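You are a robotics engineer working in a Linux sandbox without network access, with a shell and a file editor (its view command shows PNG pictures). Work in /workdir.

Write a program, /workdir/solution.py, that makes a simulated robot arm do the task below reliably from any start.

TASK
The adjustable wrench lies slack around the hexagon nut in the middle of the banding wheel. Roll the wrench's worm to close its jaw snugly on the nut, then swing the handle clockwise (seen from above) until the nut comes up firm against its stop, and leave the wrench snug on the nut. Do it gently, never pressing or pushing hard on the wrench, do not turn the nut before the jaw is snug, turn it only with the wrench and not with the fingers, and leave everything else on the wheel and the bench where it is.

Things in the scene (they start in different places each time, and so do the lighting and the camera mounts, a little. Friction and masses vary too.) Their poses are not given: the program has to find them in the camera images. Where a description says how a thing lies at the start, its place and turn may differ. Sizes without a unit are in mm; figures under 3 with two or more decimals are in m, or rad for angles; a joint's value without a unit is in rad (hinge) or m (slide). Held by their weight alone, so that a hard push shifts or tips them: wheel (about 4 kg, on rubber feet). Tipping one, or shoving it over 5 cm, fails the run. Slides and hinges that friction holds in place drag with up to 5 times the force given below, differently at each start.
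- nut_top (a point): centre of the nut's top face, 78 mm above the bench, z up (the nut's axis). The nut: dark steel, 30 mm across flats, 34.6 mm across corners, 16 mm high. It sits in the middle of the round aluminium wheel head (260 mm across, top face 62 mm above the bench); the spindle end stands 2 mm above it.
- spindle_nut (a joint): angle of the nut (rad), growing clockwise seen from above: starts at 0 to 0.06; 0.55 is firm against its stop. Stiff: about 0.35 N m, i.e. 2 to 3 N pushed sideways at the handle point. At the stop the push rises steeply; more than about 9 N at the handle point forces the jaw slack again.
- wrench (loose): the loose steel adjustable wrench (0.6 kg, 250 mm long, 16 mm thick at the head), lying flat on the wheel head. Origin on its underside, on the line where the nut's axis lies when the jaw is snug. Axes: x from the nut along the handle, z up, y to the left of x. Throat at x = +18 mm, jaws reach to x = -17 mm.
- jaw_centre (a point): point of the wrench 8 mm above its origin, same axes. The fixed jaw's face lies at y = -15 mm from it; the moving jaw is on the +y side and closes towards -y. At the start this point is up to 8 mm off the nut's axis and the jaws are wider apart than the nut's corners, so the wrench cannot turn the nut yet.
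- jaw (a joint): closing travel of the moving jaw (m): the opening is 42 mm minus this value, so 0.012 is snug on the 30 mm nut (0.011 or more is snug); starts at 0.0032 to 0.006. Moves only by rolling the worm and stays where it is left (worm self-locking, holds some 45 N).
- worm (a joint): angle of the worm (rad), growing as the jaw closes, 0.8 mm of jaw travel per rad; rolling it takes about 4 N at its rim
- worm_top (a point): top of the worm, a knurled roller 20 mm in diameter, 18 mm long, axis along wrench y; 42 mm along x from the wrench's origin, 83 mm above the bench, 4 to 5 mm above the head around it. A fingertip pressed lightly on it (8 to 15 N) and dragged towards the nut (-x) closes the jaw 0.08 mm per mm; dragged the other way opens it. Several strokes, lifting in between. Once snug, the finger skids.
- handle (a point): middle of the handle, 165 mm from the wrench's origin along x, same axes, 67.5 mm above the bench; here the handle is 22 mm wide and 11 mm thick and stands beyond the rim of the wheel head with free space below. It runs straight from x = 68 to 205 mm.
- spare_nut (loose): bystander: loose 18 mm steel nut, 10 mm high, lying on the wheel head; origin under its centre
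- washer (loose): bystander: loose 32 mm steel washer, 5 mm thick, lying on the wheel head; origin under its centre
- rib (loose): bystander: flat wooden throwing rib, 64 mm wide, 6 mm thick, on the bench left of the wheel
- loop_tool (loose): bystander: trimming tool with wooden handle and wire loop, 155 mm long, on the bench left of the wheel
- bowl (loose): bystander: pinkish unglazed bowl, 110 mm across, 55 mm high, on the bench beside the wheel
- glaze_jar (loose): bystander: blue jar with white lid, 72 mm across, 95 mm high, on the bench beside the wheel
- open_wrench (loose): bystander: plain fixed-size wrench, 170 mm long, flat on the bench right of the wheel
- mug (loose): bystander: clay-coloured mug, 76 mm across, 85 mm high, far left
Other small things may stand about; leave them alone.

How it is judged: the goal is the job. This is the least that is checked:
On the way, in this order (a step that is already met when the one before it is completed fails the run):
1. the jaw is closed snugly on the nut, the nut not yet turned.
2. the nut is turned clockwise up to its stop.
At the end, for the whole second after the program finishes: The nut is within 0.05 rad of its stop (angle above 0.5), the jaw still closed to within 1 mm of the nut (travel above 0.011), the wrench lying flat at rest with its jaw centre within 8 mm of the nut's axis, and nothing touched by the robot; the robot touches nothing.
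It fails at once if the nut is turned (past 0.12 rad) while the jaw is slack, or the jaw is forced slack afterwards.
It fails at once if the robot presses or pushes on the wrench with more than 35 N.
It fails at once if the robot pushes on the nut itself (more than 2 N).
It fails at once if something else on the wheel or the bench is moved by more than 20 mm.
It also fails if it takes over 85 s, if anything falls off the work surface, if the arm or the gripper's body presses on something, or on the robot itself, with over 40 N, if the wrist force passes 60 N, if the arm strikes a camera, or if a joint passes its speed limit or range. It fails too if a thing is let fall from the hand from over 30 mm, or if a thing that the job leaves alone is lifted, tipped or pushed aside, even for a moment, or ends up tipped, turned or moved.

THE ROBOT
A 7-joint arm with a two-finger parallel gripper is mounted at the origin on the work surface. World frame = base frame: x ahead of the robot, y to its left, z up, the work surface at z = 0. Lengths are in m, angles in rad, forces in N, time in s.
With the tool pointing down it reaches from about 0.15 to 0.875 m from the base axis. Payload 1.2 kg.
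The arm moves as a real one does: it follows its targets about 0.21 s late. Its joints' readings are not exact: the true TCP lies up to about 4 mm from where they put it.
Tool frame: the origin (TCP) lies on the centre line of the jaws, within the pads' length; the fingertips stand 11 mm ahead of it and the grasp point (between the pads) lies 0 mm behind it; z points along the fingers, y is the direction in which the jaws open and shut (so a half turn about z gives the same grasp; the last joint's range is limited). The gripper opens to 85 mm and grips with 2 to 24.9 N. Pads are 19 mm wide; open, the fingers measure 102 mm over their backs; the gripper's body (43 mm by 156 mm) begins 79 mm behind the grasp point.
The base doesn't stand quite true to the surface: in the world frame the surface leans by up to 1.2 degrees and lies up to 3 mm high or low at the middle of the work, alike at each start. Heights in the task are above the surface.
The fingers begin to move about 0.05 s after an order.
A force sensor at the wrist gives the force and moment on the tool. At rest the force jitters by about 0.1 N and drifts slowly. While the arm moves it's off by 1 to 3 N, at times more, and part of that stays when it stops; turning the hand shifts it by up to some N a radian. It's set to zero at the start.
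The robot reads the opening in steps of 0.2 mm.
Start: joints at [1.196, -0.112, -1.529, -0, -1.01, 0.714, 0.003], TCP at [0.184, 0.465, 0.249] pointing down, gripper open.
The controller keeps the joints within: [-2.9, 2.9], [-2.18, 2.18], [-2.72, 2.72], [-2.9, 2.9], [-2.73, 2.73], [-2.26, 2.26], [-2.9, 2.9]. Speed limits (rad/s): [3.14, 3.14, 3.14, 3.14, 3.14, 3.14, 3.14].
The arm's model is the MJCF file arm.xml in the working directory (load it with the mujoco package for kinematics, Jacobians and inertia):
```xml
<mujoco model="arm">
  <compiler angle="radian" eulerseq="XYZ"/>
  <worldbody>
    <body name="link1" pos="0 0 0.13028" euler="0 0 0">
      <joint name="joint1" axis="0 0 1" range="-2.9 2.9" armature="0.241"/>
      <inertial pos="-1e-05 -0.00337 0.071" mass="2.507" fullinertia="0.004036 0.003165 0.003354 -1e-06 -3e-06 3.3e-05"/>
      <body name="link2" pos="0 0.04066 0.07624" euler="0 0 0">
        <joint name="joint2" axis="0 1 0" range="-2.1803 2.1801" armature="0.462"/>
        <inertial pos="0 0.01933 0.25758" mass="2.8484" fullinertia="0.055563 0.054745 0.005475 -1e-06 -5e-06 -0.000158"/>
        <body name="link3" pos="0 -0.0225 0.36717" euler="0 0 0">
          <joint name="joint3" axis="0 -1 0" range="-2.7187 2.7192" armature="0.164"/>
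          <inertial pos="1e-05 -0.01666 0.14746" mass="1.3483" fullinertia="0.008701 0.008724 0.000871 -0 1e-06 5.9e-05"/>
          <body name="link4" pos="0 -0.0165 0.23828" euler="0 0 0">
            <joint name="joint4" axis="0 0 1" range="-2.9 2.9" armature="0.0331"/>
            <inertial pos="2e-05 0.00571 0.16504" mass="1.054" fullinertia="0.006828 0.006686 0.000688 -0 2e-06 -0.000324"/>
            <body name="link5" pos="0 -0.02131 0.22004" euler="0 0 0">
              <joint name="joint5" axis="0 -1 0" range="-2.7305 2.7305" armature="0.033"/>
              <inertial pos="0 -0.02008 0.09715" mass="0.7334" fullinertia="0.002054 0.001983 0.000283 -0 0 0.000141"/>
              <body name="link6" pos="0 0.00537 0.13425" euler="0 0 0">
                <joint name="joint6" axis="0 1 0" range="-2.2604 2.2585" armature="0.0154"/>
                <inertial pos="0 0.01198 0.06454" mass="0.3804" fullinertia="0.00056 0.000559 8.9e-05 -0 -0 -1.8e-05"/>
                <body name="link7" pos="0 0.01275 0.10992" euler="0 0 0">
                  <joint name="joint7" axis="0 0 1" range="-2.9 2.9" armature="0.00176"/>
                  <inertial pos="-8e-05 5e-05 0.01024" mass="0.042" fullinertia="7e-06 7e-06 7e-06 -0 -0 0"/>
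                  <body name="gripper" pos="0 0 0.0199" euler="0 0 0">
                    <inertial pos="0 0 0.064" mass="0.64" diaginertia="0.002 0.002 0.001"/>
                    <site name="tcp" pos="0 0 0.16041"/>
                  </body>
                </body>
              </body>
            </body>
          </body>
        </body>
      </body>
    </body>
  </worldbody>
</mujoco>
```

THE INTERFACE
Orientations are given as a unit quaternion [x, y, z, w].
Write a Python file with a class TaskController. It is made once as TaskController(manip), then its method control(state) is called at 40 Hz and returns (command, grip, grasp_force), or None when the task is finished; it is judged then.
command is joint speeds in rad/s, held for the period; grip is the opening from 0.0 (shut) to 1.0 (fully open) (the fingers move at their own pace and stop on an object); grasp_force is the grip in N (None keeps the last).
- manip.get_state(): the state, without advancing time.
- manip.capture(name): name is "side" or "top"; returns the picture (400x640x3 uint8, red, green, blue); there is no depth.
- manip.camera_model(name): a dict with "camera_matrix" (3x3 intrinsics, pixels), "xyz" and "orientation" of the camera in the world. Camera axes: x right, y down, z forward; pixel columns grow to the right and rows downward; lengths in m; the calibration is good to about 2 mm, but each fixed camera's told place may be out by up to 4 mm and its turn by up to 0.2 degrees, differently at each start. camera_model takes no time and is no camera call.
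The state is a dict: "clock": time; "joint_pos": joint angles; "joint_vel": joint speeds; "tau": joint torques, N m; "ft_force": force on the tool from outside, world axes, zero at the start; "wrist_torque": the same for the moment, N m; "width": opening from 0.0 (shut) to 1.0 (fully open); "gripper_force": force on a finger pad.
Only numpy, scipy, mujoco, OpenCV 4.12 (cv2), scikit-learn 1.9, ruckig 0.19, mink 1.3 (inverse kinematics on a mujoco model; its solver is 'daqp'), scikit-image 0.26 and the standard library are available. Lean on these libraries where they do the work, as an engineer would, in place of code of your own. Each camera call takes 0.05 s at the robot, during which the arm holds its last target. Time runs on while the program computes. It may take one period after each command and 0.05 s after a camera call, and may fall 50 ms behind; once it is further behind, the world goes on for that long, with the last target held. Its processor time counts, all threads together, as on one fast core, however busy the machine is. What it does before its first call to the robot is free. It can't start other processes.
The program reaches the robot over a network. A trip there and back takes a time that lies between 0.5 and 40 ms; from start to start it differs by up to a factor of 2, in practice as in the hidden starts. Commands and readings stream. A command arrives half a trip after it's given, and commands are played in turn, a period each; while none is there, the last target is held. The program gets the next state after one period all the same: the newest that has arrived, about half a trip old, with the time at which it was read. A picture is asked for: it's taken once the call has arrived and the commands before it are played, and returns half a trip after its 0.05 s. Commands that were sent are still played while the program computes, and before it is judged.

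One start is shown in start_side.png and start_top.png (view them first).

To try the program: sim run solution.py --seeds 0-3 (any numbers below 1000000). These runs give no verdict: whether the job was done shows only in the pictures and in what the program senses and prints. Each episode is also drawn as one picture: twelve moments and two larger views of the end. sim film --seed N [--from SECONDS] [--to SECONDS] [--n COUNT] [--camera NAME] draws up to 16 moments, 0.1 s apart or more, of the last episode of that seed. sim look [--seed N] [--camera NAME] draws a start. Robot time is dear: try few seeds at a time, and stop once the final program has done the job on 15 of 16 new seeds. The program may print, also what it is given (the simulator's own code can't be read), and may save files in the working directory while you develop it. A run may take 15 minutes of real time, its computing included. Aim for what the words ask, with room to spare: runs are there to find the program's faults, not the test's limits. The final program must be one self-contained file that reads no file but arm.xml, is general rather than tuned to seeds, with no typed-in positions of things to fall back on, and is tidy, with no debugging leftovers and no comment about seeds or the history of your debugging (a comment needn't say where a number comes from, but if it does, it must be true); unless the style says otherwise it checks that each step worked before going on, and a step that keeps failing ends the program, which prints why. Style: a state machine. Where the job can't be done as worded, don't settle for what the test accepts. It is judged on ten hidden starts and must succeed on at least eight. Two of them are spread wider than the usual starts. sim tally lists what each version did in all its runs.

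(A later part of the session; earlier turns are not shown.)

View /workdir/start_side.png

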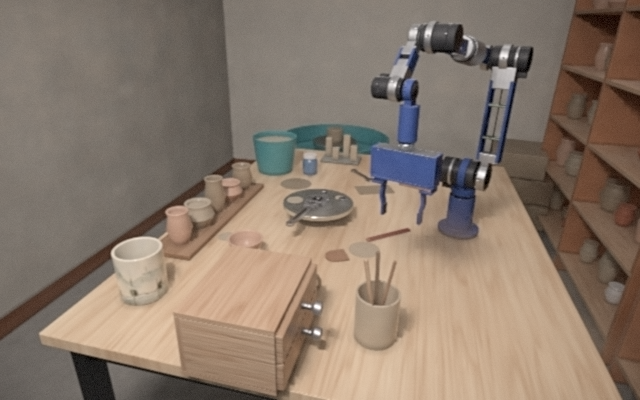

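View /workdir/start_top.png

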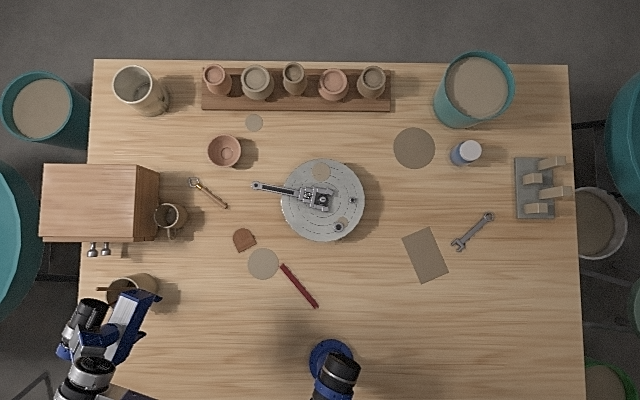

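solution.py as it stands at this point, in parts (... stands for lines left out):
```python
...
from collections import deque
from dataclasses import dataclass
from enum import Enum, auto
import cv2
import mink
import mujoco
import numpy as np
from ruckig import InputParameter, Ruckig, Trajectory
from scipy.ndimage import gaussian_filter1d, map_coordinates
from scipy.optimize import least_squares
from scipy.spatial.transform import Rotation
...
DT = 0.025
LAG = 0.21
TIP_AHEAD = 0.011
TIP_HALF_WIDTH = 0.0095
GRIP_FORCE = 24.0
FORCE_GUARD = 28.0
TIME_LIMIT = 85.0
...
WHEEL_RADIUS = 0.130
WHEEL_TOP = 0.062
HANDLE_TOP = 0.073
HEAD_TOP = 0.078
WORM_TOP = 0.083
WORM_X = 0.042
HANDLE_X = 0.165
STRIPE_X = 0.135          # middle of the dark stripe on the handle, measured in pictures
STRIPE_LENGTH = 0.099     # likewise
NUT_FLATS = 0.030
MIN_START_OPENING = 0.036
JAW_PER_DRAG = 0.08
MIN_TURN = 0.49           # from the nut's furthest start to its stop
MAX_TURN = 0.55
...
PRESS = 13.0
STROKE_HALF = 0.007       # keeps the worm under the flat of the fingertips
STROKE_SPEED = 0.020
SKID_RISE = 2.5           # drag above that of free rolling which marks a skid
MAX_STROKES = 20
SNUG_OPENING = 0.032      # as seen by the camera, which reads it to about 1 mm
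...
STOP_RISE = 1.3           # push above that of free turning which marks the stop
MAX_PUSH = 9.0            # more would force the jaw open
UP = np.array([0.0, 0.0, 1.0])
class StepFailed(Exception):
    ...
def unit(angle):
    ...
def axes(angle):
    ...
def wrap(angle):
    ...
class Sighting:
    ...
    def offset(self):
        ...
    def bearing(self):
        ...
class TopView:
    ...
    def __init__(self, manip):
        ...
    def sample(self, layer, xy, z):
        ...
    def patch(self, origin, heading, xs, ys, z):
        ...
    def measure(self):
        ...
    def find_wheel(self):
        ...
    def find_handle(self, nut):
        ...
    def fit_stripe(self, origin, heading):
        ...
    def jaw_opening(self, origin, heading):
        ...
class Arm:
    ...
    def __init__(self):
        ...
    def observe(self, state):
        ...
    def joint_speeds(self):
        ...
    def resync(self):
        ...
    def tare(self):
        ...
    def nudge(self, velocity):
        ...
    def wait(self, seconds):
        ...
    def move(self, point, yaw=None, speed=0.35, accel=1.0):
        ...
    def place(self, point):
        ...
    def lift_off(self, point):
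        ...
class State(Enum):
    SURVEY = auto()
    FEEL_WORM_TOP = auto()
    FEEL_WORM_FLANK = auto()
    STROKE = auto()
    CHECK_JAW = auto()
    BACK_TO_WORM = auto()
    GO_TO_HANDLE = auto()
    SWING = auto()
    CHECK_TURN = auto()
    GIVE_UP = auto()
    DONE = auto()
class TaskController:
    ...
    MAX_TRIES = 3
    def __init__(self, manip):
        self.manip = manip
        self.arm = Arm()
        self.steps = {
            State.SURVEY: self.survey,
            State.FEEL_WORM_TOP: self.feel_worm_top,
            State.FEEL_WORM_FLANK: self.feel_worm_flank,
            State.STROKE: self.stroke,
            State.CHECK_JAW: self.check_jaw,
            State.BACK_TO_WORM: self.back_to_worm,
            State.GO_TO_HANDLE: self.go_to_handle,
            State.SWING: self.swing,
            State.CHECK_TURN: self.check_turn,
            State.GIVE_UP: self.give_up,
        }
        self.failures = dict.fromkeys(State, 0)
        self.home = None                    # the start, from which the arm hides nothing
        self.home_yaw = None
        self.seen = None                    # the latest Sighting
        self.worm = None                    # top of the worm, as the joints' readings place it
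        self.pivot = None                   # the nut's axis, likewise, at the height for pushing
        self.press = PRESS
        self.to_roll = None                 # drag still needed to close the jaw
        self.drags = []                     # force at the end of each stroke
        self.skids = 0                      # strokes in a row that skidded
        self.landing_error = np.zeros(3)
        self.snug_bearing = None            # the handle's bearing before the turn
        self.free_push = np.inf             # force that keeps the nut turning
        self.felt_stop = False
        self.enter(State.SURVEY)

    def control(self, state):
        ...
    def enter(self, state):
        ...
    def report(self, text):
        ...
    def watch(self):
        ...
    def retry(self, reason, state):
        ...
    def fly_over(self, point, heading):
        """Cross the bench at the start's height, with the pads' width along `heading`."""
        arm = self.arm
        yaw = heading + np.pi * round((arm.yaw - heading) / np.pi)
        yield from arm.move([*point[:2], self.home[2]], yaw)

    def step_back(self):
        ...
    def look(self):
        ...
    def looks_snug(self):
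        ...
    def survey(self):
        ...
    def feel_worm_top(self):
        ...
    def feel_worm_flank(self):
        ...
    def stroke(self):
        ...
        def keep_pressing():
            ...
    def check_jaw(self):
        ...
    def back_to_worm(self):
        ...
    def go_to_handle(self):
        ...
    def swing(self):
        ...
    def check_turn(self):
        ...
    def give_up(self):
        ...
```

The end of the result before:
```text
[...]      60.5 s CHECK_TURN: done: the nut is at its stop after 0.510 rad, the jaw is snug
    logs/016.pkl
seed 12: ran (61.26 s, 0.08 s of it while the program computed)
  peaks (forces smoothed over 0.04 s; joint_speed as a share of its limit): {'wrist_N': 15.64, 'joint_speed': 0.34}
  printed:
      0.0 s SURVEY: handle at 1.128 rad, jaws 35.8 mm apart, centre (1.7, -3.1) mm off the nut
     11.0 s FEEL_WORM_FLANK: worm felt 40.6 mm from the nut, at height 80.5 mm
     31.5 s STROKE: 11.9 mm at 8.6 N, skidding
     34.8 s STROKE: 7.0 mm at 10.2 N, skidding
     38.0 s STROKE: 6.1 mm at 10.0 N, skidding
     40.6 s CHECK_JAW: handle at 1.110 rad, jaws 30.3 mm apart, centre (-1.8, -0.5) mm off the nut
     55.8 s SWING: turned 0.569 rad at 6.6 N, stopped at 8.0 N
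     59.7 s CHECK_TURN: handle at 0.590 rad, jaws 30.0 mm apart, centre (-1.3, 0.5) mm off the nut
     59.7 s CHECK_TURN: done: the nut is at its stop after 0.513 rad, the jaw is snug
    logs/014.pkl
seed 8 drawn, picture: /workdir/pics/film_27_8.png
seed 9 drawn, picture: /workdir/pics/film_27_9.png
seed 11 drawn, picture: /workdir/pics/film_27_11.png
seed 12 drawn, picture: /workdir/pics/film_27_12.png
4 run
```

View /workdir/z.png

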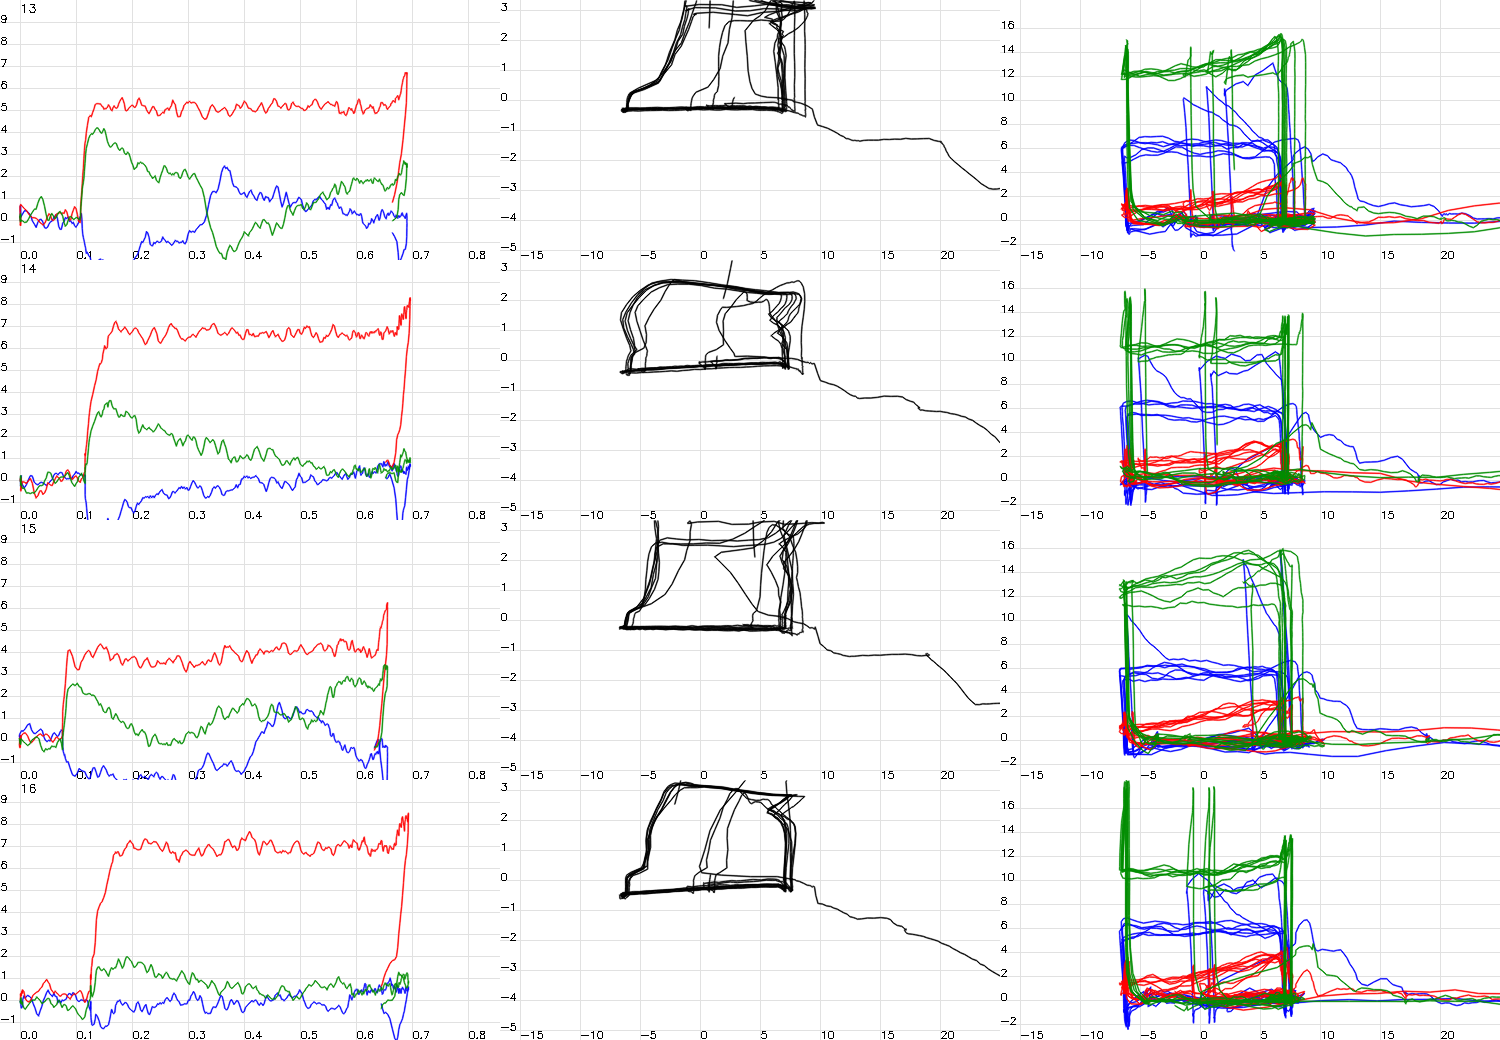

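```bash
cd /workdir; python - <<'E'
s=open('solution.py').read()
def rep(a,b):
    global s
    assert s.count(a)==1,a
    s=s.replace(a,b)
rep('''        yaw = heading + np.pi * round((arm.yaw - heading) / np.pi)
''','''        # Of the two yaws that serve, take one that turns little and keeps the last joint in range.
        centred = np.arctan2(point[1], point[0]) - np.arctan2(self.home[1], self.home[0]) + self.home_yaw
        yaw = heading + np.pi * round(((arm.yaw + centred) / 2 - heading) / np.pi)
''')
rep("        self.press = PRESS\n","        self.press = PRESS\n")
open('solution.py','w').write(s)
E
cat > reach.py <<'E'
import numpy as np, itertools
from solution import *
q0=np.array([1.196,-0.112,-1.529,0,-1.01,0.714,0.003]); worst=0; qs=[];vm=0
for x,y,h in itertools.product((0.36,0.52,0.66),(-0.22,0.18),(0.3,1.0,1.6,2.2,2.7)):
    c=TaskController(None); a=c.arm; st=lambda:dict(clock=0,joint_pos=a.commanded.q if a.goal is not None else q0,ft_force=np.zeros(3))
    a.observe(st()); c.home,c.home_yaw=a.tip.copy(),a.yaw; n=np.array([x,y,0.06]); al,le=axes(h); e=0
    def seq():
        yield from c.fly_over(n+0.042*al,h); yield from a.move(n+0.042*al); yield from c.step_back()
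        yield from c.fly_over(n+.165*al+.042*le,h-0.7); yield from a.move(n+.165*al+.042*le); yield from a.move(n+.172*axes(h-0.5)[0],speed=0.1); yield from c.step_back()
    for _ in seq():
        v=a.joint_speeds(); a.observe(st()); e=max(e,np.linalg.norm(a.tip-a.goal)); qs.append(a.commanded.q); vm=max(vm,abs(v).max())
    if e>0.002: print(x,y,h,e)
print(np.min(qs,0).round(2),np.max(qs,0).round(2),vm)
E
python reach.py; sed -n '18,62p;190,600p' solution.py
```

```text
0.36 0.18 2.2 0.020636977023324104
[-0.76 -0.92 -2.3  -0.03 -1.43  0.37 -2.05] [ 1.2   0.92 -0.37  0.03 -0.43  1.42  1.  ] 2.0000000000000004
from scipy.spatial.transform import Rotation

# Robot. Units are m, rad, N and s throughout.
DT = 0.025
LAG = 0.21
TIP_AHEAD = 0.011
TIP_HALF_WIDTH = 0.0095
GRIP_FORCE = 24.0
FORCE_GUARD = 28.0
TIME_LIMIT = 85.0

# Wheel, nut and wrench.
WHEEL_RADIUS = 0.130
WHEEL_TOP = 0.062
HANDLE_TOP = 0.073
HEAD_TOP = 0.078
WORM_TOP = 0.083
WORM_X = 0.042
HANDLE_X = 0.165
STRIPE_X = 0.135          # middle of the dark stripe on the handle, measured in pictures
STRIPE_LENGTH = 0.099     # likewise
NUT_FLATS = 0.030
MIN_START_OPENING = 0.036
JAW_PER_DRAG = 0.08
MIN_TURN = 0.49           # from the nut's furthest start to its stop
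MAX_TURN = 0.55

# Rolling the worm.
PRESS = 13.0
STROKE_HALF = 0.007       # keeps the worm under the flat of the fingertips
STROKE_SPEED = 0.020
SKID_RISE = 2.5           # drag above that of free rolling which marks a skid
MAX_STROKES = 20
SNUG_OPENING = 0.032      # as seen by the camera, which reads it to about 1 mm

# Turning the nut.
STOP_RISE = 1.3           # push above that of free turning which marks the stop
MAX_PUSH = 9.0            # more would force the jaw open

UP = np.array([0.0, 0.0, 1.0])


class StepFailed(Exception):
    """A step did not have the result it should have."""

        ys = np.arange(-0.03, 0.035, 0.00025)
        steel = np.median(self.patch(origin, heading, np.array([0.024]), ys[np.abs(ys) < 0.02], HEAD_TOP))
        level = np.median(self.patch(origin, heading, np.arange(0.004, 0.0145, 0.001), ys, HEAD_TOP), 0)
        edge = gaussian_filter1d(np.minimum(level, steel), 4, order=1)
        fixed = ys[np.where((ys > -0.019) & (ys < -0.011), edge, 0).argmin()]
        moving = ys[np.where((ys > 0.012) & (ys < 0.028), edge, 0).argmax()]
        return moving - fixed


# --------------------------------------------------------------------- arm

class Arm:
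    """Leads the fingertips, pointing down, to `goal` and `yaw`.

    The arm gives by several mm under load, so the measured `tip` and not the
    goal tells where the fingers are. Generator methods yield once per period.
    """

    def __init__(self):
        model = mujoco.MjModel.from_xml_path("arm.xml")
        self.commanded = mink.Configuration(model)
        self.measured = mink.Configuration(model)
        self.reach = mink.FrameTask("tcp", "site", position_cost=1.0, orientation_cost=0.5)
        self.posture = mink.PostureTask(model, cost=0.01)
        speeds = {model.joint(i).name: 2.0 for i in range(model.njnt)}
        self.limits = [mink.ConfigurationLimit(model), mink.VelocityLimit(model, speeds)]
        self.tips = deque(maxlen=5)
        self.forces = deque(maxlen=8)
        self.zero = np.zeros(3)
        self.goal = None

    def observe(self, state):
        self.clock = state["clock"]
        self.measured.update(np.asarray(state["joint_pos"]))
        pose = self.measured.get_transform_frame_to_world("tcp", "site").as_matrix()
        self.tip = pose[:3, 3] + TIP_AHEAD * pose[:3, 2]
        self.tips.append(self.tip)
        self.velocity = (self.tip - self.tips[0]) / (max(len(self.tips) - 1, 1) * DT)
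        self.forces.append(np.array(state["ft_force"]))
        self.force = np.mean(list(self.forces)[-3:], 0) - self.zero
        self.smooth_force = np.mean(self.forces, 0) - self.zero
        if self.goal is None:
            self.yaw = np.arctan2(pose[1, 0], pose[0, 0])
            self.posture.set_target(self.measured.q)
            self.resync()

    def joint_speeds(self):
        along, left = axes(self.yaw)
        rotation = mink.SO3.from_matrix(np.column_stack([along, -left, -UP]))
        self.reach.set_target(mink.SE3.from_rotation_and_translation(rotation, self.goal + TIP_AHEAD * UP))
        speeds = mink.solve_ik(self.commanded, [self.reach, self.posture], DT, "daqp",
                               damping=1e-6, limits=self.limits)
        self.commanded.integrate_inplace(speeds, DT)
        return speeds

    def resync(self):
        """At rest and out of contact: take the measured pose as the commanded one."""
        self.commanded.update(self.measured.q)
        self.goal = self.tip.copy()

    def tare(self):
        self.zero = np.mean(self.forces, 0)
        self.force = self.smooth_force = np.zeros(3)

    def nudge(self, velocity):
        self.goal = self.goal + velocity * DT

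    def wait(self, seconds):
        for _ in range(round(seconds / DT)):
            yield

    def move(self, point, yaw=None, speed=0.35, accel=1.0):
        request = InputParameter(4)
        request.current_position = [*self.goal, self.yaw]
        request.target_position = [*point, self.yaw if yaw is None else yaw]
        request.max_velocity = [speed] * 3 + [1.5]
        request.max_acceleration = [accel] * 3 + [4.0]
        request.max_jerk = [12 * accel] * 3 + [40.0]
        path = Trajectory(4)
        Ruckig(4).calculate(request, path)
        for t in np.arange(DT, path.duration + DT, DT):
            *goal, self.yaw = path.at_time(min(t, path.duration))[0]
            self.goal = np.array(goal)
            yield

    def place(self, point):
        """Move freely to a point, take out the error that is left, and come to rest."""
        yield from self.move(point)
        yield from self.wait(0.6)
        self.resync()
        yield from self.move(point, speed=0.05)
        yield from self.wait(0.35)

    def lift_off(self, point):
        """Rise to a point and wait until the load is off the fingertips."""
        yield from self.move(point, speed=0.1, accel=1.5)
        for _ in range(round(3 * LAG / DT)):
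            if self.force[2] < 2.5:
                break
            yield


# ----------------------------------------------------------- state machine

class State(Enum):
    SURVEY = auto()
    FEEL_WORM_TOP = auto()
    FEEL_WORM_FLANK = auto()
    STROKE = auto()
    CHECK_JAW = auto()
    BACK_TO_WORM = auto()
    GO_TO_HANDLE = auto()
    SWING = auto()
    CHECK_TURN = auto()
    GIVE_UP = auto()
    DONE = auto()


class TaskController:
    """Each state is a generator that yields once per period and returns the next state."""

    MAX_TRIES = 3

    def __init__(self, manip):
        self.manip = manip
        self.arm = Arm()
        self.steps = {
            State.SURVEY: self.survey,
            State.FEEL_WORM_TOP: self.feel_worm_top,
            State.FEEL_WORM_FLANK: self.feel_worm_flank,
            State.STROKE: self.stroke,
            State.CHECK_JAW: self.check_jaw,
            State.BACK_TO_WORM: self.back_to_worm,
            State.GO_TO_HANDLE: self.go_to_handle,
            State.SWING: self.swing,
            State.CHECK_TURN: self.check_turn,
            State.GIVE_UP: self.give_up,
        }
        self.failures = dict.fromkeys(State, 0)
        self.home = None                    # the start, from which the arm hides nothing
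        self.home_yaw = None
        self.seen = None                    # the latest Sighting
        self.worm = None                    # top of the worm, as the joints' readings place it
        self.pivot = None                   # the nut's axis, likewise, at the height for pushing
        self.press = PRESS
        self.to_roll = None                 # drag still needed to close the jaw
        self.drags = []                     # force at the end of each stroke
        self.skids = 0                      # strokes in a row that skidded
        self.landing_error = np.zeros(3)
        self.snug_bearing = None            # the handle's bearing before the turn
        self.free_push = np.inf             # force that keeps the nut turning
        self.felt_stop = False
        self.enter(State.SURVEY)

    def control(self, state):
        self.arm.observe(state)
        while self.state is not State.DONE:
            try:
                self.watch()
                next(self.step)
                return self.arm.joint_speeds(), 0.0, GRIP_FORCE
            except StopIteration as finished:
                self.enter(finished.value)
            except StepFailed as reason:
                self.report(f"giving up: {reason}")
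                self.enter(State.GIVE_UP)
        return None

    def enter(self, state):
        self.state = state
        if state is not State.DONE:
            self.step = self.steps[state]()

    def report(self, text):
        print(f"{self.arm.clock:5.1f} s {self.state.name}: {text}")

    def watch(self):
        if self.state is State.GIVE_UP:
            return
        if np.linalg.norm(self.arm.force) > FORCE_GUARD:
            raise StepFailed("too much force on the fingers")
        if self.arm.clock > TIME_LIMIT - 2.0:
            raise StepFailed("out of time")

    def retry(self, reason, state):
        """Count a failure of the present step and go on with `state`, unless it keeps failing."""
        self.failures[self.state] += 1
        if self.failures[self.state] >= self.MAX_TRIES:
            raise StepFailed(reason)
        self.report(f"{reason}; trying again")
        return state

    # Motions shared by several states.

    def fly_over(self, point, heading):
        """Cross the bench at the start's height, with the pads' width along `heading`."""
        arm = self.arm
        # Of the two yaws that serve, take one that turns little and keeps the last joint in range.
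        centred = np.arctan2(point[1], point[0]) - np.arctan2(self.home[1], self.home[0]) + self.home_yaw
        yaw = heading + np.pi * round(((arm.yaw + centred) / 2 - heading) / np.pi)
        yield from arm.move([*point[:2], self.home[2]], yaw)

    def step_back(self):
        """Rise and go back to the start, out of the camera's way."""
        arm = self.arm
        yield from arm.move([*arm.goal[:2], self.home[2]])
        yield from arm.move(self.home, self.home_yaw)
        yield from arm.wait(0.2)

    def look(self):
        for tries_left in reversed(range(self.MAX_TRIES)):
            try:
                self.seen = TopView(self.manip).measure()
                break
            except StepFailed:
                if not tries_left:
                    raise
        x, y = 1000 * self.seen.offset
        self.report(f"handle at {self.seen.heading:.3f} rad, jaws {1000 * self.seen.opening:.1f} mm apart, "
                    f"centre ({x:.1f}, {y:.1f}) mm off the nut")

    def looks_snug(self):
        return self.seen.opening < SNUG_OPENING and np.linalg.norm(self.seen.offset) < 0.006

    # States.

    def survey(self):
        if self.home is None:
            self.home, self.home_yaw = self.arm.tip.copy(), self.arm.yaw
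        else:
            yield from self.arm.lift_off(self.arm.tip + 0.004 * UP)
            yield from self.step_back()
        self.look()
        self.to_roll = (max(self.seen.opening, MIN_START_OPENING) - NUT_FLATS) / JAW_PER_DRAG
        return State.FEEL_WORM_TOP

    def feel_worm_top(self):
        """Touch down where the camera saw the worm, to learn its height."""
        arm = self.arm
        along, _ = axes(self.seen.heading)
        expected = self.seen.origin + WORM_X * along + WORM_TOP * UP
        yield from self.fly_over(expected, self.seen.heading)
        yield from arm.place(expected + 0.025 * UP)
        arm.tare()
        yield from arm.move(expected + 0.012 * UP, speed=0.04)
        while arm.force[2] < 2.5:
            if arm.tip[2] < WORM_TOP - 0.013:
                return self.retry("no worm under the fingers", State.SURVEY)
            arm.nudge(-0.008 * UP)
            yield
        self.worm = np.append(expected[:2], arm.tip[2])
        yield from arm.lift_off(self.worm + 0.007 * UP)
        yield from arm.wait(LAG)
        return State.FEEL_WORM_FLANK

    def feel_worm_flank(self):
        """Push on the worm's flank, which seats the wrench on the nut, until the fingers ride up.

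        Their leading edge is then over the worm's axis.
        """
        arm = self.arm
        along, left = axes(self.seen.heading)
        start = self.worm + 0.028 * along
        level = self.worm[2] - 0.0017
        yield from arm.move(start + 0.004 * UP)
        yield from arm.place(np.append(start[:2], level))
        if arm.smooth_force[2] > 2.5:
            return self.retry("the fingers do not get down behind the worm", State.SURVEY)
        arm.tare()
        while True:
            push = arm.force @ along
            swept = (start - arm.tip) @ along
            if push > 11.0 or (arm.force[2] > 4.0 and arm.tip[2] > self.worm[2] - 0.0009):
                break
            if swept > 0.036:
                return self.retry("the worm's flank was not felt", State.SURVEY)
            climb = 1.5 * (level - arm.tip[2]) if swept > 0.002 and push < 2.0 else 0.0
            arm.nudge(-0.012 * along + climb * UP)
            yield
        shift = (arm.tip - self.worm) @ along - TIP_HALF_WIDTH
        self.worm = self.worm + shift * along - self.seen.offset[1] / 2 * left
        self.report(f"worm felt {1000 * (self.worm - self.seen.nut) @ along:.1f} mm from the nut, "
                    f"at height {1000 * self.worm[2]:.1f} mm")
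        yield from arm.lift_off(arm.tip + 0.007 * UP)
        return State.STROKE

    def stroke(self):
        """Press on the worm, drag it towards the nut, ease off and lift."""
        arm = self.arm
        along, left = axes(self.seen.heading)
        landing = self.worm + STROKE_HALF * along

        def keep_pressing():
            down = np.clip(0.0009 * (self.press - arm.force[2]), -0.012, 0.010)
            arm.nudge(-down * UP + 0.002 * (arm.force @ left) * left)

        yield from arm.move(landing - self.landing_error + 0.0035 * UP, speed=0.1, accel=0.6)
        yield from arm.wait(0.15)
        while arm.force[2] < 0.4 * self.press:
            if arm.tip[2] < self.worm[2] - 0.0035:
                return self.retry("the fingers missed the worm", State.SURVEY)
            keep_pressing()
            yield
        start, start_goal = arm.tip.copy(), arm.goal.copy()
        self.landing_error += 0.7 * (start - landing) * [1, 1, 0]

        pulls = []
        skid_drag = min(self.drags, default=np.inf) + SKID_RISE
        while True:
            pulls.append(arm.force @ along)
            pulled = (start_goal - arm.goal) @ along
            coming_to = (arm.tip + LAG * arm.velocity - self.worm) @ along
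            end = 0.0 if min(pulls[-6:]) > skid_drag else -STROKE_HALF
            if coming_to < end or pulls[-1] > self.press or pulled > 0.045:
                break
            keep_pressing()
            arm.nudge(-(2 if pulled < 0.008 else 1) * STROKE_SPEED * along)
            yield

        # Let the spring out of the arm before lifting, or the fingers would snap forward.
        eased = arm.tip + 0.5 * LAG * arm.velocity
        yield from arm.move([*eased[:2], arm.goal[2] + 0.001], speed=0.1, accel=1.5)
        travel = (start - arm.tip) @ along
        yield from arm.lift_off([*eased[:2], self.worm[2] + 0.006])

        drag = np.mean(pulls[-6:])
        self.drags.append(drag)
        skidded = drag > skid_drag
        self.skids = self.skids + 1 if skidded else 0
        self.to_roll -= travel
        self.report(f"{1000 * travel:.1f} mm at {drag:.1f} N" + (", skidding" if skidded else ""))
        if self.skids >= (3 if self.to_roll < 0.015 else 5) or self.to_roll < -0.04:
            return State.CHECK_JAW
        if len(self.drags) >= MAX_STROKES:
            raise StepFailed("the worm does not roll")
        return State.STROKE

    def check_jaw(self):
        yield from self.step_back()
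        self.look()
        if not self.looks_snug():
            return self.retry("the jaw is not snug", State.BACK_TO_WORM)
        self.snug_bearing = self.seen.bearing
        return State.GO_TO_HANDLE

    def back_to_worm(self):
        """Return for more strokes, to be pressed a little harder."""
        self.press += 2.0
        self.skids = 1
        self.to_roll = (self.seen.opening - NUT_FLATS) / JAW_PER_DRAG
        yield from self.fly_over(self.worm, self.seen.heading)
        yield from self.arm.place(self.worm + 0.012 * UP)
        self.arm.tare()
        return State.STROKE

    def go_to_handle(self):
        """Lower the fingers beside the handle, on its anticlockwise side.

        The hand keeps one yaw through the swing, as turning it would shift the force
        reading. The yaw lies beyond the stop, so the same edge of the finger pushes all the way.
        """
        arm = self.arm
        along, left = axes(self.seen.bearing)
        if self.pivot is None:
            camera_error = (self.worm - self.seen.nut) @ along - WORM_X
            height = self.worm[2] - WORM_TOP + WHEEL_TOP + 0.001
            self.pivot = self.seen.nut + camera_error * along + height * UP
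        beside = self.pivot + HANDLE_X * along + 0.042 * left
        yield from self.fly_over(beside, self.snug_bearing - MAX_TURN - 0.15)
        yield from arm.place(beside + 0.025 * UP)
        arm.tare()
        yield from arm.move(beside, speed=0.04)
        yield from arm.wait(0.4)
        if np.linalg.norm(arm.smooth_force) > 3.0:
            raise StepFailed("something is in the way beside the handle")
        arm.tare()
        return State.SWING

    def swing(self):
        """Push the handle clockwise with a finger until the push rises at the stop."""
        arm = self.arm
        heading = self.seen.bearing
        turned_before = wrap(self.snug_bearing - heading)
        contact = None
        history = []
        while True:
            along, left = axes(heading)
            push = arm.smooth_force @ left
            x, y, _ = arm.tip - self.pivot
            if contact is None and push > 1.5:
                contact = np.arctan2(y, x)
            swung = 0.0 if contact is None else wrap(contact - np.arctan2(y, x))
            turned = turned_before + swung
            history.append((swung, push))
            if swung > 0.17:
                self.free_push = np.median([force for angle, force in history if 0.03 < swung - angle < 0.12])

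            self.felt_stop = turned > MIN_TURN and push > min(self.free_push + STOP_RISE, MAX_PUSH)
            if self.felt_stop or push > MAX_PUSH:
                break
            if turned > MAX_TURN + 0.2 or (contact is None and self.seen.bearing - heading > 0.35):
                raise StepFailed("the handle meets no stop")

            if turned < MIN_TURN - 0.05:
                speed = np.interp(push, [7.0, 8.0], [0.016, 0.010])
            else:
                speed = np.interp(push, [5.0, 7.5], [0.009, 0.005])
            rate = speed / HANDLE_X
            # Give way along the handle and up or down, so that the wrench stays seated and flat.
            give = (0.001 * (arm.force @ along - 0.5) * along
                    + 0.0008 * (arm.force[2] - np.clip(arm.force[2], 0.8, 2.5)) * UP)
```

```bash
cd /workdir; sim run solution.py --seeds 100-107 > r1.txt; grep -v -e "STROKE.*N$" -e "printed" r1.txt
```

```text
seed 100: ran (67.58 s)
  peaks (forces smoothed over 0.04 s; joint_speed as a share of its limit): {'wrist_N': 15.89, 'joint_speed': 0.33}
      0.0 s SURVEY: handle at 0.982 rad, jaws 36.8 mm apart, centre (5.9, -2.8) mm off the nut
     10.8 s FEEL_WORM_FLANK: worm felt 48.4 mm from the nut, at height 80.8 mm
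     38.6 s STROKE: 10.7 mm at 8.7 N, skidding
     41.9 s STROKE: 6.5 mm at 9.1 N, skidding
     45.1 s STROKE: 6.2 mm at 9.1 N, skidding
     47.9 s CHECK_JAW: handle at 0.935 rad, jaws 27.8 mm apart, centre (-1.0, -0.5) mm off the nut
     62.1 s SWING: turned 0.582 rad at 5.4 N, stopped at 6.7 N
     66.1 s CHECK_TURN: handle at 0.397 rad, jaws 27.5 mm apart, centre (-1.3, 0.2) mm off the nut
     66.1 s CHECK_TURN: done: the nut is at its stop after 0.533 rad, the jaw is snug
seed 101: ran (67.55 s)
  peaks (forces smoothed over 0.04 s; joint_speed as a share of its limit): {'wrist_N': 18.03, 'joint_speed': 0.35}
      0.0 s SURVEY: handle at 1.374 rad, jaws 36.8 mm apart, centre (2.5, -2.2) mm off the nut
     11.4 s FEEL_WORM_FLANK: worm felt 42.4 mm from the nut, at height 81.9 mm
     37.4 s STROKE: 6.6 mm at 8.5 N, skidding
     40.8 s STROKE: 7.3 mm at 11.6 N, skidding
     43.8 s STROKE: 5.9 mm at 10.5 N, skidding
     47.0 s CHECK_JAW: handle at 1.341 rad, jaws 29.3 mm apart, centre (-0.5, 0.0) mm off the nut
     62.1 s SWING: turned 0.570 rad at 6.3 N, stopped at 7.7 N
     66.0 s CHECK_TURN: handle at 0.837 rad, jaws 28.8 mm apart, centre (-0.3, 0.1) mm off the nut
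     66.0 s CHECK_TURN: done: the nut is at its stop after 0.504 rad, the jaw is snug
seed 102: ran (63.1 s)
  peaks (forces smoothed over 0.04 s; joint_speed as a share of its limit): {'wrist_N': 17.19, 'joint_speed': 0.35}
      0.0 s SURVEY: handle at 1.350 rad, jaws 39.8 mm apart, centre (4.9, -3.2) mm off the nut
     11.3 s FEEL_WORM_FLANK: worm felt 39.9 mm from the nut, at height 81.6 mm
     36.9 s STROKE: 6.7 mm at 9.2 N, skidding
     40.0 s STROKE: 6.6 mm at 11.5 N, skidding
     43.0 s STROKE: 6.1 mm at 11.3 N, skidding
     45.8 s CHECK_JAW: handle at 1.297 rad, jaws 31.0 mm apart, centre (-0.3, 0.1) mm off the nut
     58.3 s SWING: turned 0.549 rad at 4.8 N, stopped at 6.1 N
     61.6 s CHECK_TURN: handle at 0.795 rad, jaws 29.8 mm apart, centre (0.3, 0.1) mm off the nut
     61.6 s CHECK_TURN: done: the nut is at its stop after 0.502 rad, the jaw is snug
seed 103: ran (68.23 s)
  peaks (forces smoothed over 0.04 s; joint_speed as a share of its limit): {'wrist_N': 16.76, 'joint_speed': 0.34}
      0.0 s SURVEY: handle at 1.307 rad, jaws 38.8 mm apart, centre (1.6, -4.3) mm off the nut
     11.2 s FEEL_WORM_FLANK: worm felt 36.4 mm from the nut, at height 81.5 mm
     40.0 s STROKE: 8.5 mm at 11.5 N, skidding
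     43.1 s STROKE: 6.9 mm at 11.0 N, skidding
     46.0 s STROKE: 6.4 mm at 10.7 N, skidding
     48.7 s CHECK_JAW: handle at 1.262 rad, jaws 30.0 mm apart, centre (-1.5, -0.1) mm off the nut
     63.2 s SWING: turned 0.571 rad at 6.7 N, stopped at 8.0 N
     66.8 s CHECK_TURN: handle at 0.755 rad, jaws 29.8 mm apart, centre (-0.3, 0.9) mm off the nut
     66.8 s CHECK_TURN: done: the nut is at its stop after 0.499 rad, the jaw is snug
seed 104: ran (57.38 s)
  peaks (forces smoothed over 0.04 s; joint_speed as a share of its limit): {'wrist_N': 16.95, 'joint_speed': 0.33}
      0.0 s SURVEY: handle at 1.140 rad, jaws 36.5 mm apart, centre (3.0, -2.2) mm off the nut
     10.8 s FEEL_WORM_FLANK: worm felt 43.1 mm from the nut, at height 81.8 mm
     30.8 s STROKE: 14.0 mm at 9.0 N, skidding
     34.0 s STROKE: 6.5 mm at 10.0 N, skidding
     37.0 s STROKE: 7.1 mm at 10.2 N, skidding
     39.8 s CHECK_JAW: handle at 1.117 rad, jaws 30.8 mm apart, centre (-1.3, 0.6) mm off the nut
     52.5 s SWING: turned 0.548 rad at 4.0 N, stopped at 5.3 N
     55.9 s CHECK_TURN: handle at 0.594 rad, jaws 30.3 mm apart, centre (-0.8, 0.4) mm off the nut
     55.9 s CHECK_TURN: done: the nut is at its stop after 0.525 rad, the jaw is snug
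seed 105: ran (68.53 s)
  peaks (forces smoothed over 0.04 s; joint_speed as a share of its limit): {'wrist_N': 18.48, 'joint_speed': 0.38}
      0.0 s SURVEY: handle at 1.442 rad, jaws 38.5 mm apart, centre (2.9, -4.0) mm off the nut
     11.5 s FEEL_WORM_FLANK: worm felt 38.3 mm from the nut, at height 80.3 mm
     38.7 s STROKE: 6.2 mm at 10.5 N, skidding
     41.9 s STROKE: 2.9 mm at 12.1 N, skidding
     45.2 s STROKE: 5.6 mm at 12.3 N, skidding
     47.9 s CHECK_JAW: handle at 1.401 rad, jaws 30.5 mm apart, centre (-1.8, 0.9) mm off the nut
     63.2 s SWING: turned 0.576 rad at 6.7 N, stopped at 8.1 N
     67.0 s CHECK_TURN: handle at 0.878 rad, jaws 29.3 mm apart, centre (-1.0, -0.2) mm off the nut
     67.0 s CHECK_TURN: done: the nut is at its stop after 0.532 rad, the jaw is snug
seed 106: ran (66.6 s)
  peaks (forces smoothed over 0.04 s; joint_speed as a share of its limit): {'wrist_N': 18.94, 'joint_speed': 0.33}
      0.0 s SURVEY: handle at 1.226 rad, jaws 39.0 mm apart, centre (5.9, -3.8) mm off the nut
     11.1 s FEEL_WORM_FLANK: worm felt 45.6 mm from the nut, at height 83.1 mm
     35.9 s STROKE: 8.2 mm at 8.3 N, skidding
     38.9 s STROKE: 6.2 mm at 9.8 N, skidding
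     41.8 s STROKE: 4.1 mm at 12.4 N, skidding
     45.0 s CHECK_JAW: handle at 1.236 rad, jaws 30.3 mm apart, centre (-1.3, -0.5) mm off the nut
     61.2 s SWING: turned 0.594 rad at 7.0 N, stopped at 8.3 N
     65.1 s CHECK_TURN: handle at 0.694 rad, jaws 30.3 mm apart, centre (-0.0, 0.1) mm off the nut
     65.1 s CHECK_TURN: done: the nut is at its stop after 0.537 rad, the jaw is snug
seed 107: ran (60.1 s)
  peaks (forces smoothed over 0.04 s; joint_speed as a share of its limit): {'wrist_N': 21.49, 'joint_speed': 0.4}
      0.0 s SURVEY: handle at 1.590 rad, jaws 37.0 mm apart, centre (2.6, -4.1) mm off the nut
     10.5 s FEEL_WORM_FLANK: worm felt 46.4 mm from the nut, at height 82.1 mm
     32.1 s STROKE: 5.7 mm at 11.5 N, skidding
     35.0 s STROKE: 1.0 mm at 12.0 N, skidding
     37.6 s STROKE: 0.5 mm at 11.7 N, skidding
     40.5 s CHECK_JAW: handle at 1.545 rad, jaws 30.5 mm apart, centre (-0.7, 0.2) mm off the nut
     55.2 s SWING: turned 0.587 rad at 6.0 N, stopped at 7.3 N
     58.6 s CHECK_TURN: handle at 0.995 rad, jaws 29.0 mm apart, centre (-1.3, -0.0) mm off the nut
     58.6 s CHECK_TURN: done: the nut is at its stop after 0.551 rad, the jaw is snug
seed 100 drawn, picture: /workdir/pics/film_35_100.png
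seed 101 drawn, picture: /workdir/pics/film_35_101.png
seed 102 drawn, picture: /workdir/pics/film_35_102.png
seed 103 drawn, picture: /workdir/pics/film_35_103.png
seed 104 drawn, picture: /workdir/pics/film_35_104.png
seed 105 drawn, picture: /workdir/pics/film_35_105.png
seed 106 drawn, picture: /workdir/pics/film_35_106.png
seed 107 drawn, picture: /workdir/pics/film_35_107.png
8 run
```

```bash
cd /workdir; sim run solution.py --seeds 108-115 > r2.txt; grep -v -e "STROKE.*N$" -e "printed" -e drawn r2.txt; sim film --seed 100 --from 0 --to 67.5 --n 2 --camera top; python -c "
import cv2,glob,os
f=max(glob.glob('pics/*'),key=os.path.getmtime);print(f,cv2.imread(f).shape)"
```

```text
seed 108: ran (59.29 s)
  peaks (forces smoothed over 0.04 s; joint_speed as a share of its limit): {'wrist_N': 17.2, 'joint_speed': 0.39}
      0.0 s SURVEY: handle at 1.504 rad, jaws 37.8 mm apart, centre (1.1, -4.4) mm off the nut
     10.4 s FEEL_WORM_FLANK: worm felt 45.3 mm from the nut, at height 81.0 mm
     33.0 s STROKE: 8.0 mm at 8.7 N, skidding
     36.0 s STROKE: 6.5 mm at 11.8 N, skidding
     39.1 s STROKE: 7.4 mm at 11.3 N, skidding
     41.6 s CHECK_JAW: handle at 1.454 rad, jaws 30.5 mm apart, centre (-1.5, 0.1) mm off the nut
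     54.6 s SWING: turned 0.575 rad at 4.4 N, stopped at 5.7 N
     57.8 s CHECK_TURN: handle at 0.915 rad, jaws 30.5 mm apart, centre (-1.0, 0.4) mm off the nut
     57.8 s CHECK_TURN: done: the nut is at its stop after 0.537 rad, the jaw is snug
seed 109: ran (59.26 s)
  peaks (forces smoothed over 0.04 s; joint_speed as a share of its limit): {'wrist_N': 16.81, 'joint_speed': 0.35}
      0.0 s SURVEY: handle at 1.469 rad, jaws 34.8 mm apart, centre (3.6, -3.9) mm off the nut
     10.6 s FEEL_WORM_FLANK: worm felt 50.2 mm from the nut, at height 79.7 mm
     31.3 s STROKE: 6.4 mm at 9.1 N, skidding
     34.7 s STROKE: 8.8 mm at 11.6 N, skidding
     38.0 s STROKE: 6.8 mm at 11.3 N, skidding
     40.8 s CHECK_JAW: handle at 1.447 rad, jaws 30.3 mm apart, centre (-1.7, -0.1) mm off the nut
     54.2 s SWING: turned 0.574 rad at 4.7 N, stopped at 6.1 N
     57.8 s CHECK_TURN: handle at 0.915 rad, jaws 29.5 mm apart, centre (-1.0, 0.3) mm off the nut
     57.8 s CHECK_TURN: done: the nut is at its stop after 0.528 rad, the jaw is snug
seed 110: ran (62.41 s)
  peaks (forces smoothed over 0.04 s; joint_speed as a share of its limit): {'wrist_N': 17.17, 'joint_speed': 0.4}
      0.0 s SURVEY: handle at 1.579 rad, jaws 38.8 mm apart, centre (2.2, -3.1) mm off the nut
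     10.8 s FEEL_WORM_FLANK: worm felt 45.4 mm from the nut, at height 80.0 mm
     34.2 s STROKE: 11.0 mm at 9.0 N, skidding
     37.6 s STROKE: 8.3 mm at 11.8 N, skidding
     40.7 s STROKE: 6.1 mm at 11.9 N, skidding
     43.4 s CHECK_JAW: handle at 1.570 rad, jaws 30.0 mm apart, centre (-0.8, -1.4) mm off the nut
     57.3 s SWING: turned 0.588 rad at 4.8 N, stopped at 6.2 N
     60.9 s CHECK_TURN: handle at 1.010 rad, jaws 28.8 mm apart, centre (-0.5, -0.3) mm off the nut
     60.9 s CHECK_TURN: done: the nut is at its stop after 0.551 rad, the jaw is snug
seed 111: ran (68.51 s)
  peaks (forces smoothed over 0.04 s; joint_speed as a share of its limit): {'wrist_N': 17.03, 'joint_speed': 0.32}
      0.0 s SURVEY: handle at 1.106 rad, jaws 39.0 mm apart, centre (5.2, -2.5) mm off the nut
     10.6 s FEEL_WORM_FLANK: worm felt 47.4 mm from the nut, at height 82.4 mm
     39.2 s STROKE: 7.7 mm at 11.2 N, skidding
     42.2 s STROKE: 6.5 mm at 11.7 N, skidding
     45.1 s STROKE: 6.2 mm at 10.7 N, skidding
     48.1 s CHECK_JAW: handle at 1.058 rad, jaws 31.0 mm apart, centre (-0.8, 0.5) mm off the nut
     63.4 s SWING: turned 0.604 rad at 6.4 N, stopped at 7.7 N
     67.0 s CHECK_TURN: handle at 0.519 rad, jaws 29.0 mm apart, centre (0.2, 0.8) mm off the nut
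     67.0 s CHECK_TURN: done: the nut is at its stop after 0.537 rad, the jaw is snug
seed 112: ran (61.58 s)
  peaks (forces smoothed over 0.04 s; joint_speed as a share of its limit): {'wrist_N': 20.82, 'joint_speed': 0.41}
      0.0 s SURVEY: handle at 1.618 rad, jaws 38.5 mm apart, centre (2.2, -3.3) mm off the nut
     11.1 s FEEL_WORM_FLANK: worm felt 39.7 mm from the nut, at height 82.0 mm
     29.6 s STROKE: 13.1 mm at 8.1 N, skidding
     32.7 s STROKE: 7.3 mm at 11.5 N, skidding
     35.5 s STROKE: 2.2 mm at 11.9 N, skidding
     38.4 s STROKE: 2.4 mm at 12.1 N, skidding
     41.2 s CHECK_JAW: handle at 1.591 rad, jaws 30.0 mm apart, centre (-1.8, 1.2) mm off the nut
     56.7 s SWING: turned 0.594 rad at 6.7 N, stopped at 8.1 N
     60.1 s CHECK_TURN: handle at 1.070 rad, jaws 30.3 mm apart, centre (-0.5, 0.5) mm off the nut
     60.1 s CHECK_TURN: done: the nut is at its stop after 0.526 rad, the jaw is snug
seed 113: ran (60.37 s)
  peaks (forces smoothed over 0.04 s; joint_speed as a share of its limit): {'wrist_N': 21.82, 'joint_speed': 0.35}
      0.0 s SURVEY: handle at 1.373 rad, jaws 36.8 mm apart, centre (3.0, -2.3) mm off the nut
     11.3 s FEEL_WORM_FLANK: worm felt 41.7 mm from the nut, at height 83.3 mm
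     30.4 s STROKE: 13.0 mm at 9.0 N, skidding
     33.6 s STROKE: 6.8 mm at 11.8 N, skidding
     36.7 s STROKE: 0.9 mm at 12.1 N, skidding
     40.0 s CHECK_JAW: handle at 1.392 rad, jaws 30.0 mm apart, centre (-1.3, -0.1) mm off the nut
     54.9 s SWING: turned 0.587 rad at 5.6 N, stopped at 6.9 N
     58.9 s CHECK_TURN: handle at 0.839 rad, jaws 30.3 mm apart, centre (-0.3, 0.4) mm off the nut
     58.9 s CHECK_TURN: done: the nut is at its stop after 0.549 rad, the jaw is snug
seed 114: ran (65.18 s)
  peaks (forces smoothed over 0.04 s; joint_speed as a share of its limit): {'wrist_N': 21.31, 'joint_speed': 0.41}
      0.0 s SURVEY: handle at 1.657 rad, jaws 39.0 mm apart, centre (3.9, -3.8) mm off the nut
     10.8 s FEEL_WORM_FLANK: worm felt 46.0 mm from the nut, at height 81.8 mm
     36.3 s STROKE: 10.4 mm at 8.9 N, skidding
     39.5 s STROKE: 5.1 mm at 12.1 N, skidding
     42.4 s STROKE: 0.5 mm at 11.9 N, skidding
     45.3 s CHECK_JAW: handle at 1.611 rad, jaws 30.8 mm apart, centre (-0.3, -0.6) mm off the nut
     60.1 s SWING: turned 0.562 rad at 6.5 N, stopped at 7.9 N
     63.7 s CHECK_TURN: handle at 1.103 rad, jaws 30.0 mm apart, centre (-0.3, -0.3) mm off the nut
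     63.7 s CHECK_TURN: done: the nut is at its stop after 0.506 rad, the jaw is snug
seed 115: ran (64.65 s)
  peaks (forces smoothed over 0.04 s; joint_speed as a share of its limit): {'wrist_N': 19.78, 'joint_speed': 0.47}
      0.0 s SURVEY: handle at 1.821 rad, jaws 37.3 mm apart, centre (0.3, -4.8) mm off the nut
     11.1 s FEEL_WORM_FLANK: worm felt 41.3 mm from the nut, at height 80.3 mm
     34.2 s STROKE: 6.3 mm at 9.5 N, skidding
     37.5 s STROKE: 7.5 mm at 11.4 N, skidding
     40.7 s STROKE: 4.2 mm at 12.2 N, skidding
     43.5 s CHECK_JAW: handle at 1.822 rad, jaws 30.0 mm apart, centre (-1.3, -0.9) mm off the nut
     59.4 s SWING: turned 0.593 rad at 6.6 N, stopped at 8.0 N
     63.1 s CHECK_TURN: handle at 1.271 rad, jaws 29.5 mm apart, centre (-1.2, -0.3) mm off the nut
     63.1 s CHECK_TURN: done: the nut is at its stop after 0.546 rad, the jaw is snug
8 run
picture: /workdir/pics/part_0_100.png
pics/part_0_100.png (450, 1200, 3)
```

```bash
cd /workdir; python - <<'E'
import re,subprocess,cv2,numpy as np
T=dict(re.findall(r'seed (\d+): ran \(([\d.]+)',open('r1.txt').read()+open('r2.txt').read())); out=[]
for s,t in T.items():
    r=subprocess.run(f'sim film --seed {s} --from 0 --to {float(t)-0.05} --n 2 --camera top',shell=True,capture_output=True,text=True)
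    im=cv2.imread(r.stdout.split()[-1]); a,b=[cv2.cvtColor(im[:,i:i+600],cv2.COLOR_BGR2GRAY) for i in (0,600)]
    out.append(np.dstack([b,b,a])[70:330,110:500])
cv2.imwrite('z.png',np.vstack([np.hstack(out[i:i+4]) for i in range(0,16,4)]))
E
sim tally | tail -15; python -m pyflakes solution.py 2>&1 | head; sed -n '600,$p' solution.py
```

View /workdir/z.png

```text
version 1, probe.py: 8 runs, on seeds 0-7; peak wrist force 0 N, highest fall 0 mm, largest shift of a thing to be left alone 0 mm
version 2, e1.py: 1 runs, on seeds 0; peak wrist force 12 N, highest fall 0 mm, largest shift of a thing to be left alone 0 mm
version 3, e2.py: 1 runs, on seeds 0; peak wrist force 18 N, highest fall 0 mm, largest shift of a thing to be left alone 0 mm
version 4, dev.py: 1 runs, on seeds 0; peak wrist force 21 N, highest fall 0 mm, largest shift of a thing to be left alone 0 mm
version 5, dev.py: 4 runs, on seeds 1-4; peak wrist force 20 N, highest fall 0 mm, largest shift of a thing to be left alone 0 mm
version 6, dev.py: 4 runs, on seeds 4-7; peak wrist force 17 N, highest fall 0 mm, largest shift of a thing to be left alone 0 mm
version 7, dev.py: 4 runs, on seeds 8-11; peak wrist force 22 N, highest fall 0 mm, largest shift of a thing to be left alone 0 mm
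version 8, dev.py: 4 runs, on seeds 8-9,11-12; peak wrist force 22 N, highest fall 0 mm, largest shift of a thing to be left alone 0 mm
version 9, solution.py as it stands: 16 runs, on seeds 100-115; peak wrist force 22 N, highest fall 0 mm, largest shift of a thing to be left alone 0 mm
                    + 0.0008 * (arm.force[2] - np.clip(arm.force[2], 0.8, 2.5)) * UP)
            arm.nudge(-rate * np.cross(UP, arm.goal - self.pivot) + (0.0 if contact is None else give))
            arm.goal[2] = np.clip(arm.goal[2], self.pivot[2] - 0.005, self.pivot[2] + 0.005)
            heading -= rate * DT
            yield
        self.report(f"turned {turned:.3f} rad at {self.free_push:.1f} N, stopped at {push:.1f} N")
        yield from arm.move(arm.tip + 0.012 * left, speed=0.04)
        yield from arm.wait(LAG)
        return State.CHECK_TURN

    def check_turn(self):
        yield from self.step_back()
        self.look()
        turned = wrap(self.snug_bearing - self.seen.bearing)
        if not self.looks_snug():
            raise StepFailed("the jaw has come slack")
        if not self.felt_stop or turned < MIN_TURN - 0.015:
            return self.retry(f"the nut is not at its stop after {turned:.2f} rad", State.GO_TO_HANDLE)
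        self.report(f"done: the nut is at its stop after {turned:.3f} rad, the jaw is snug")
        return State.DONE

    def give_up(self):
        """Take the load off the fingers and lift them clear."""
        arm = self.arm
        yield from arm.lift_off(arm.tip + 0.004 * UP)
        yield from arm.move([*arm.goal[:2], self.home[2]])
        return State.DONE
```

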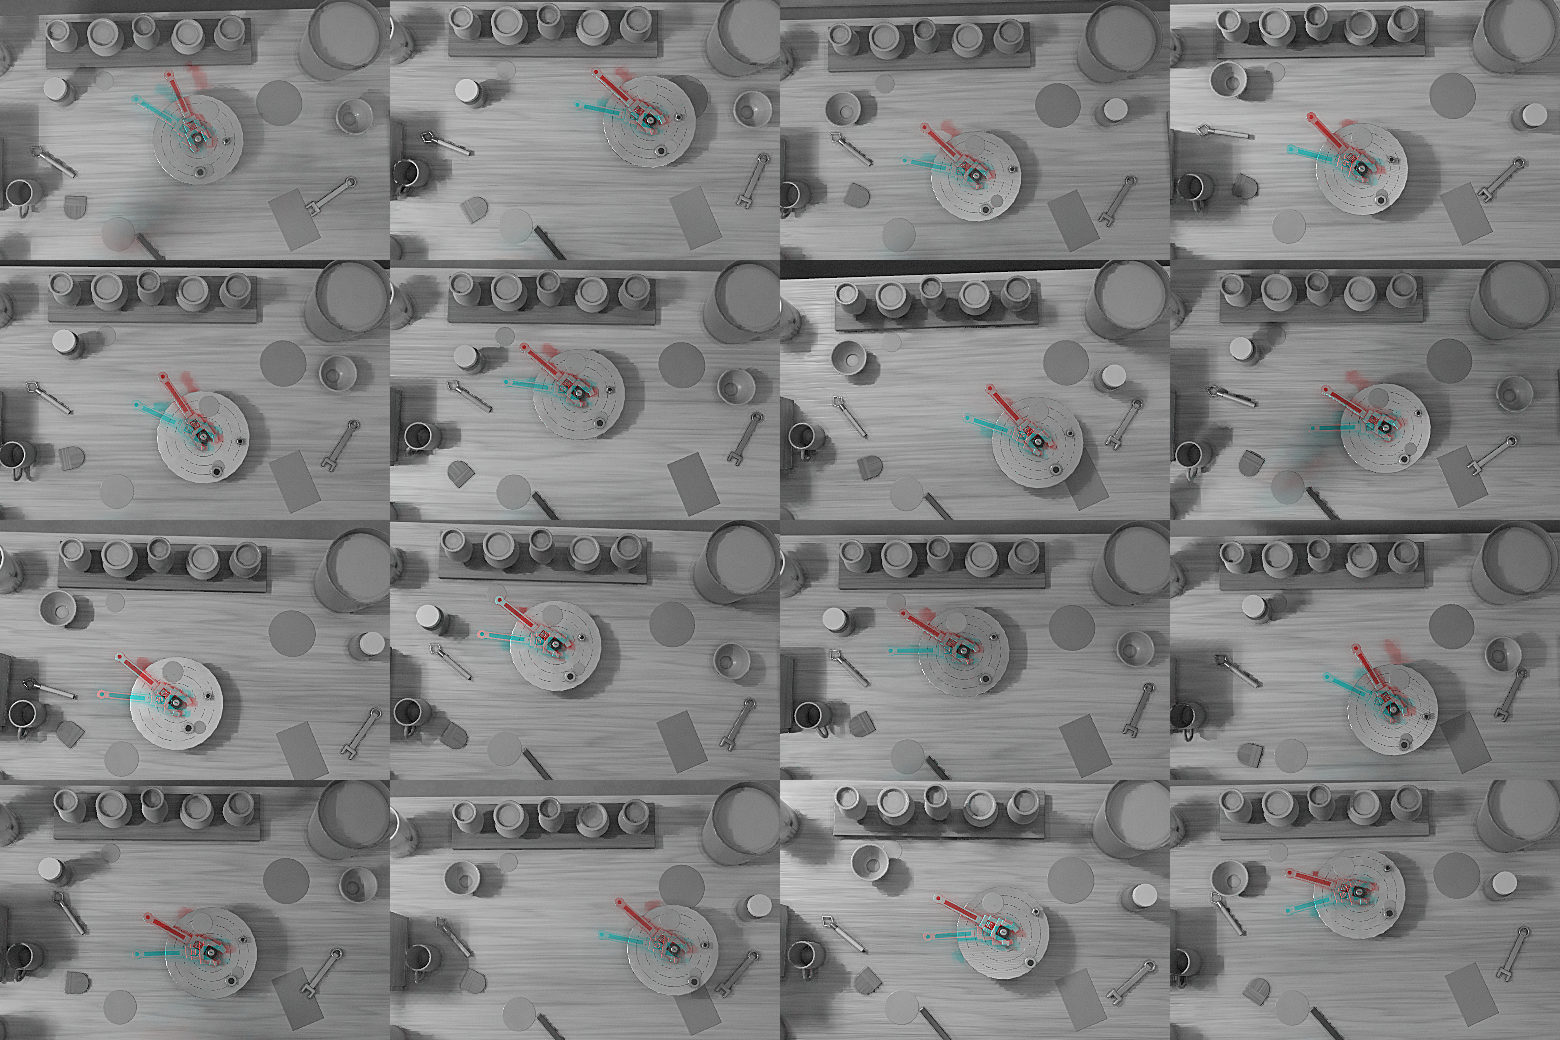

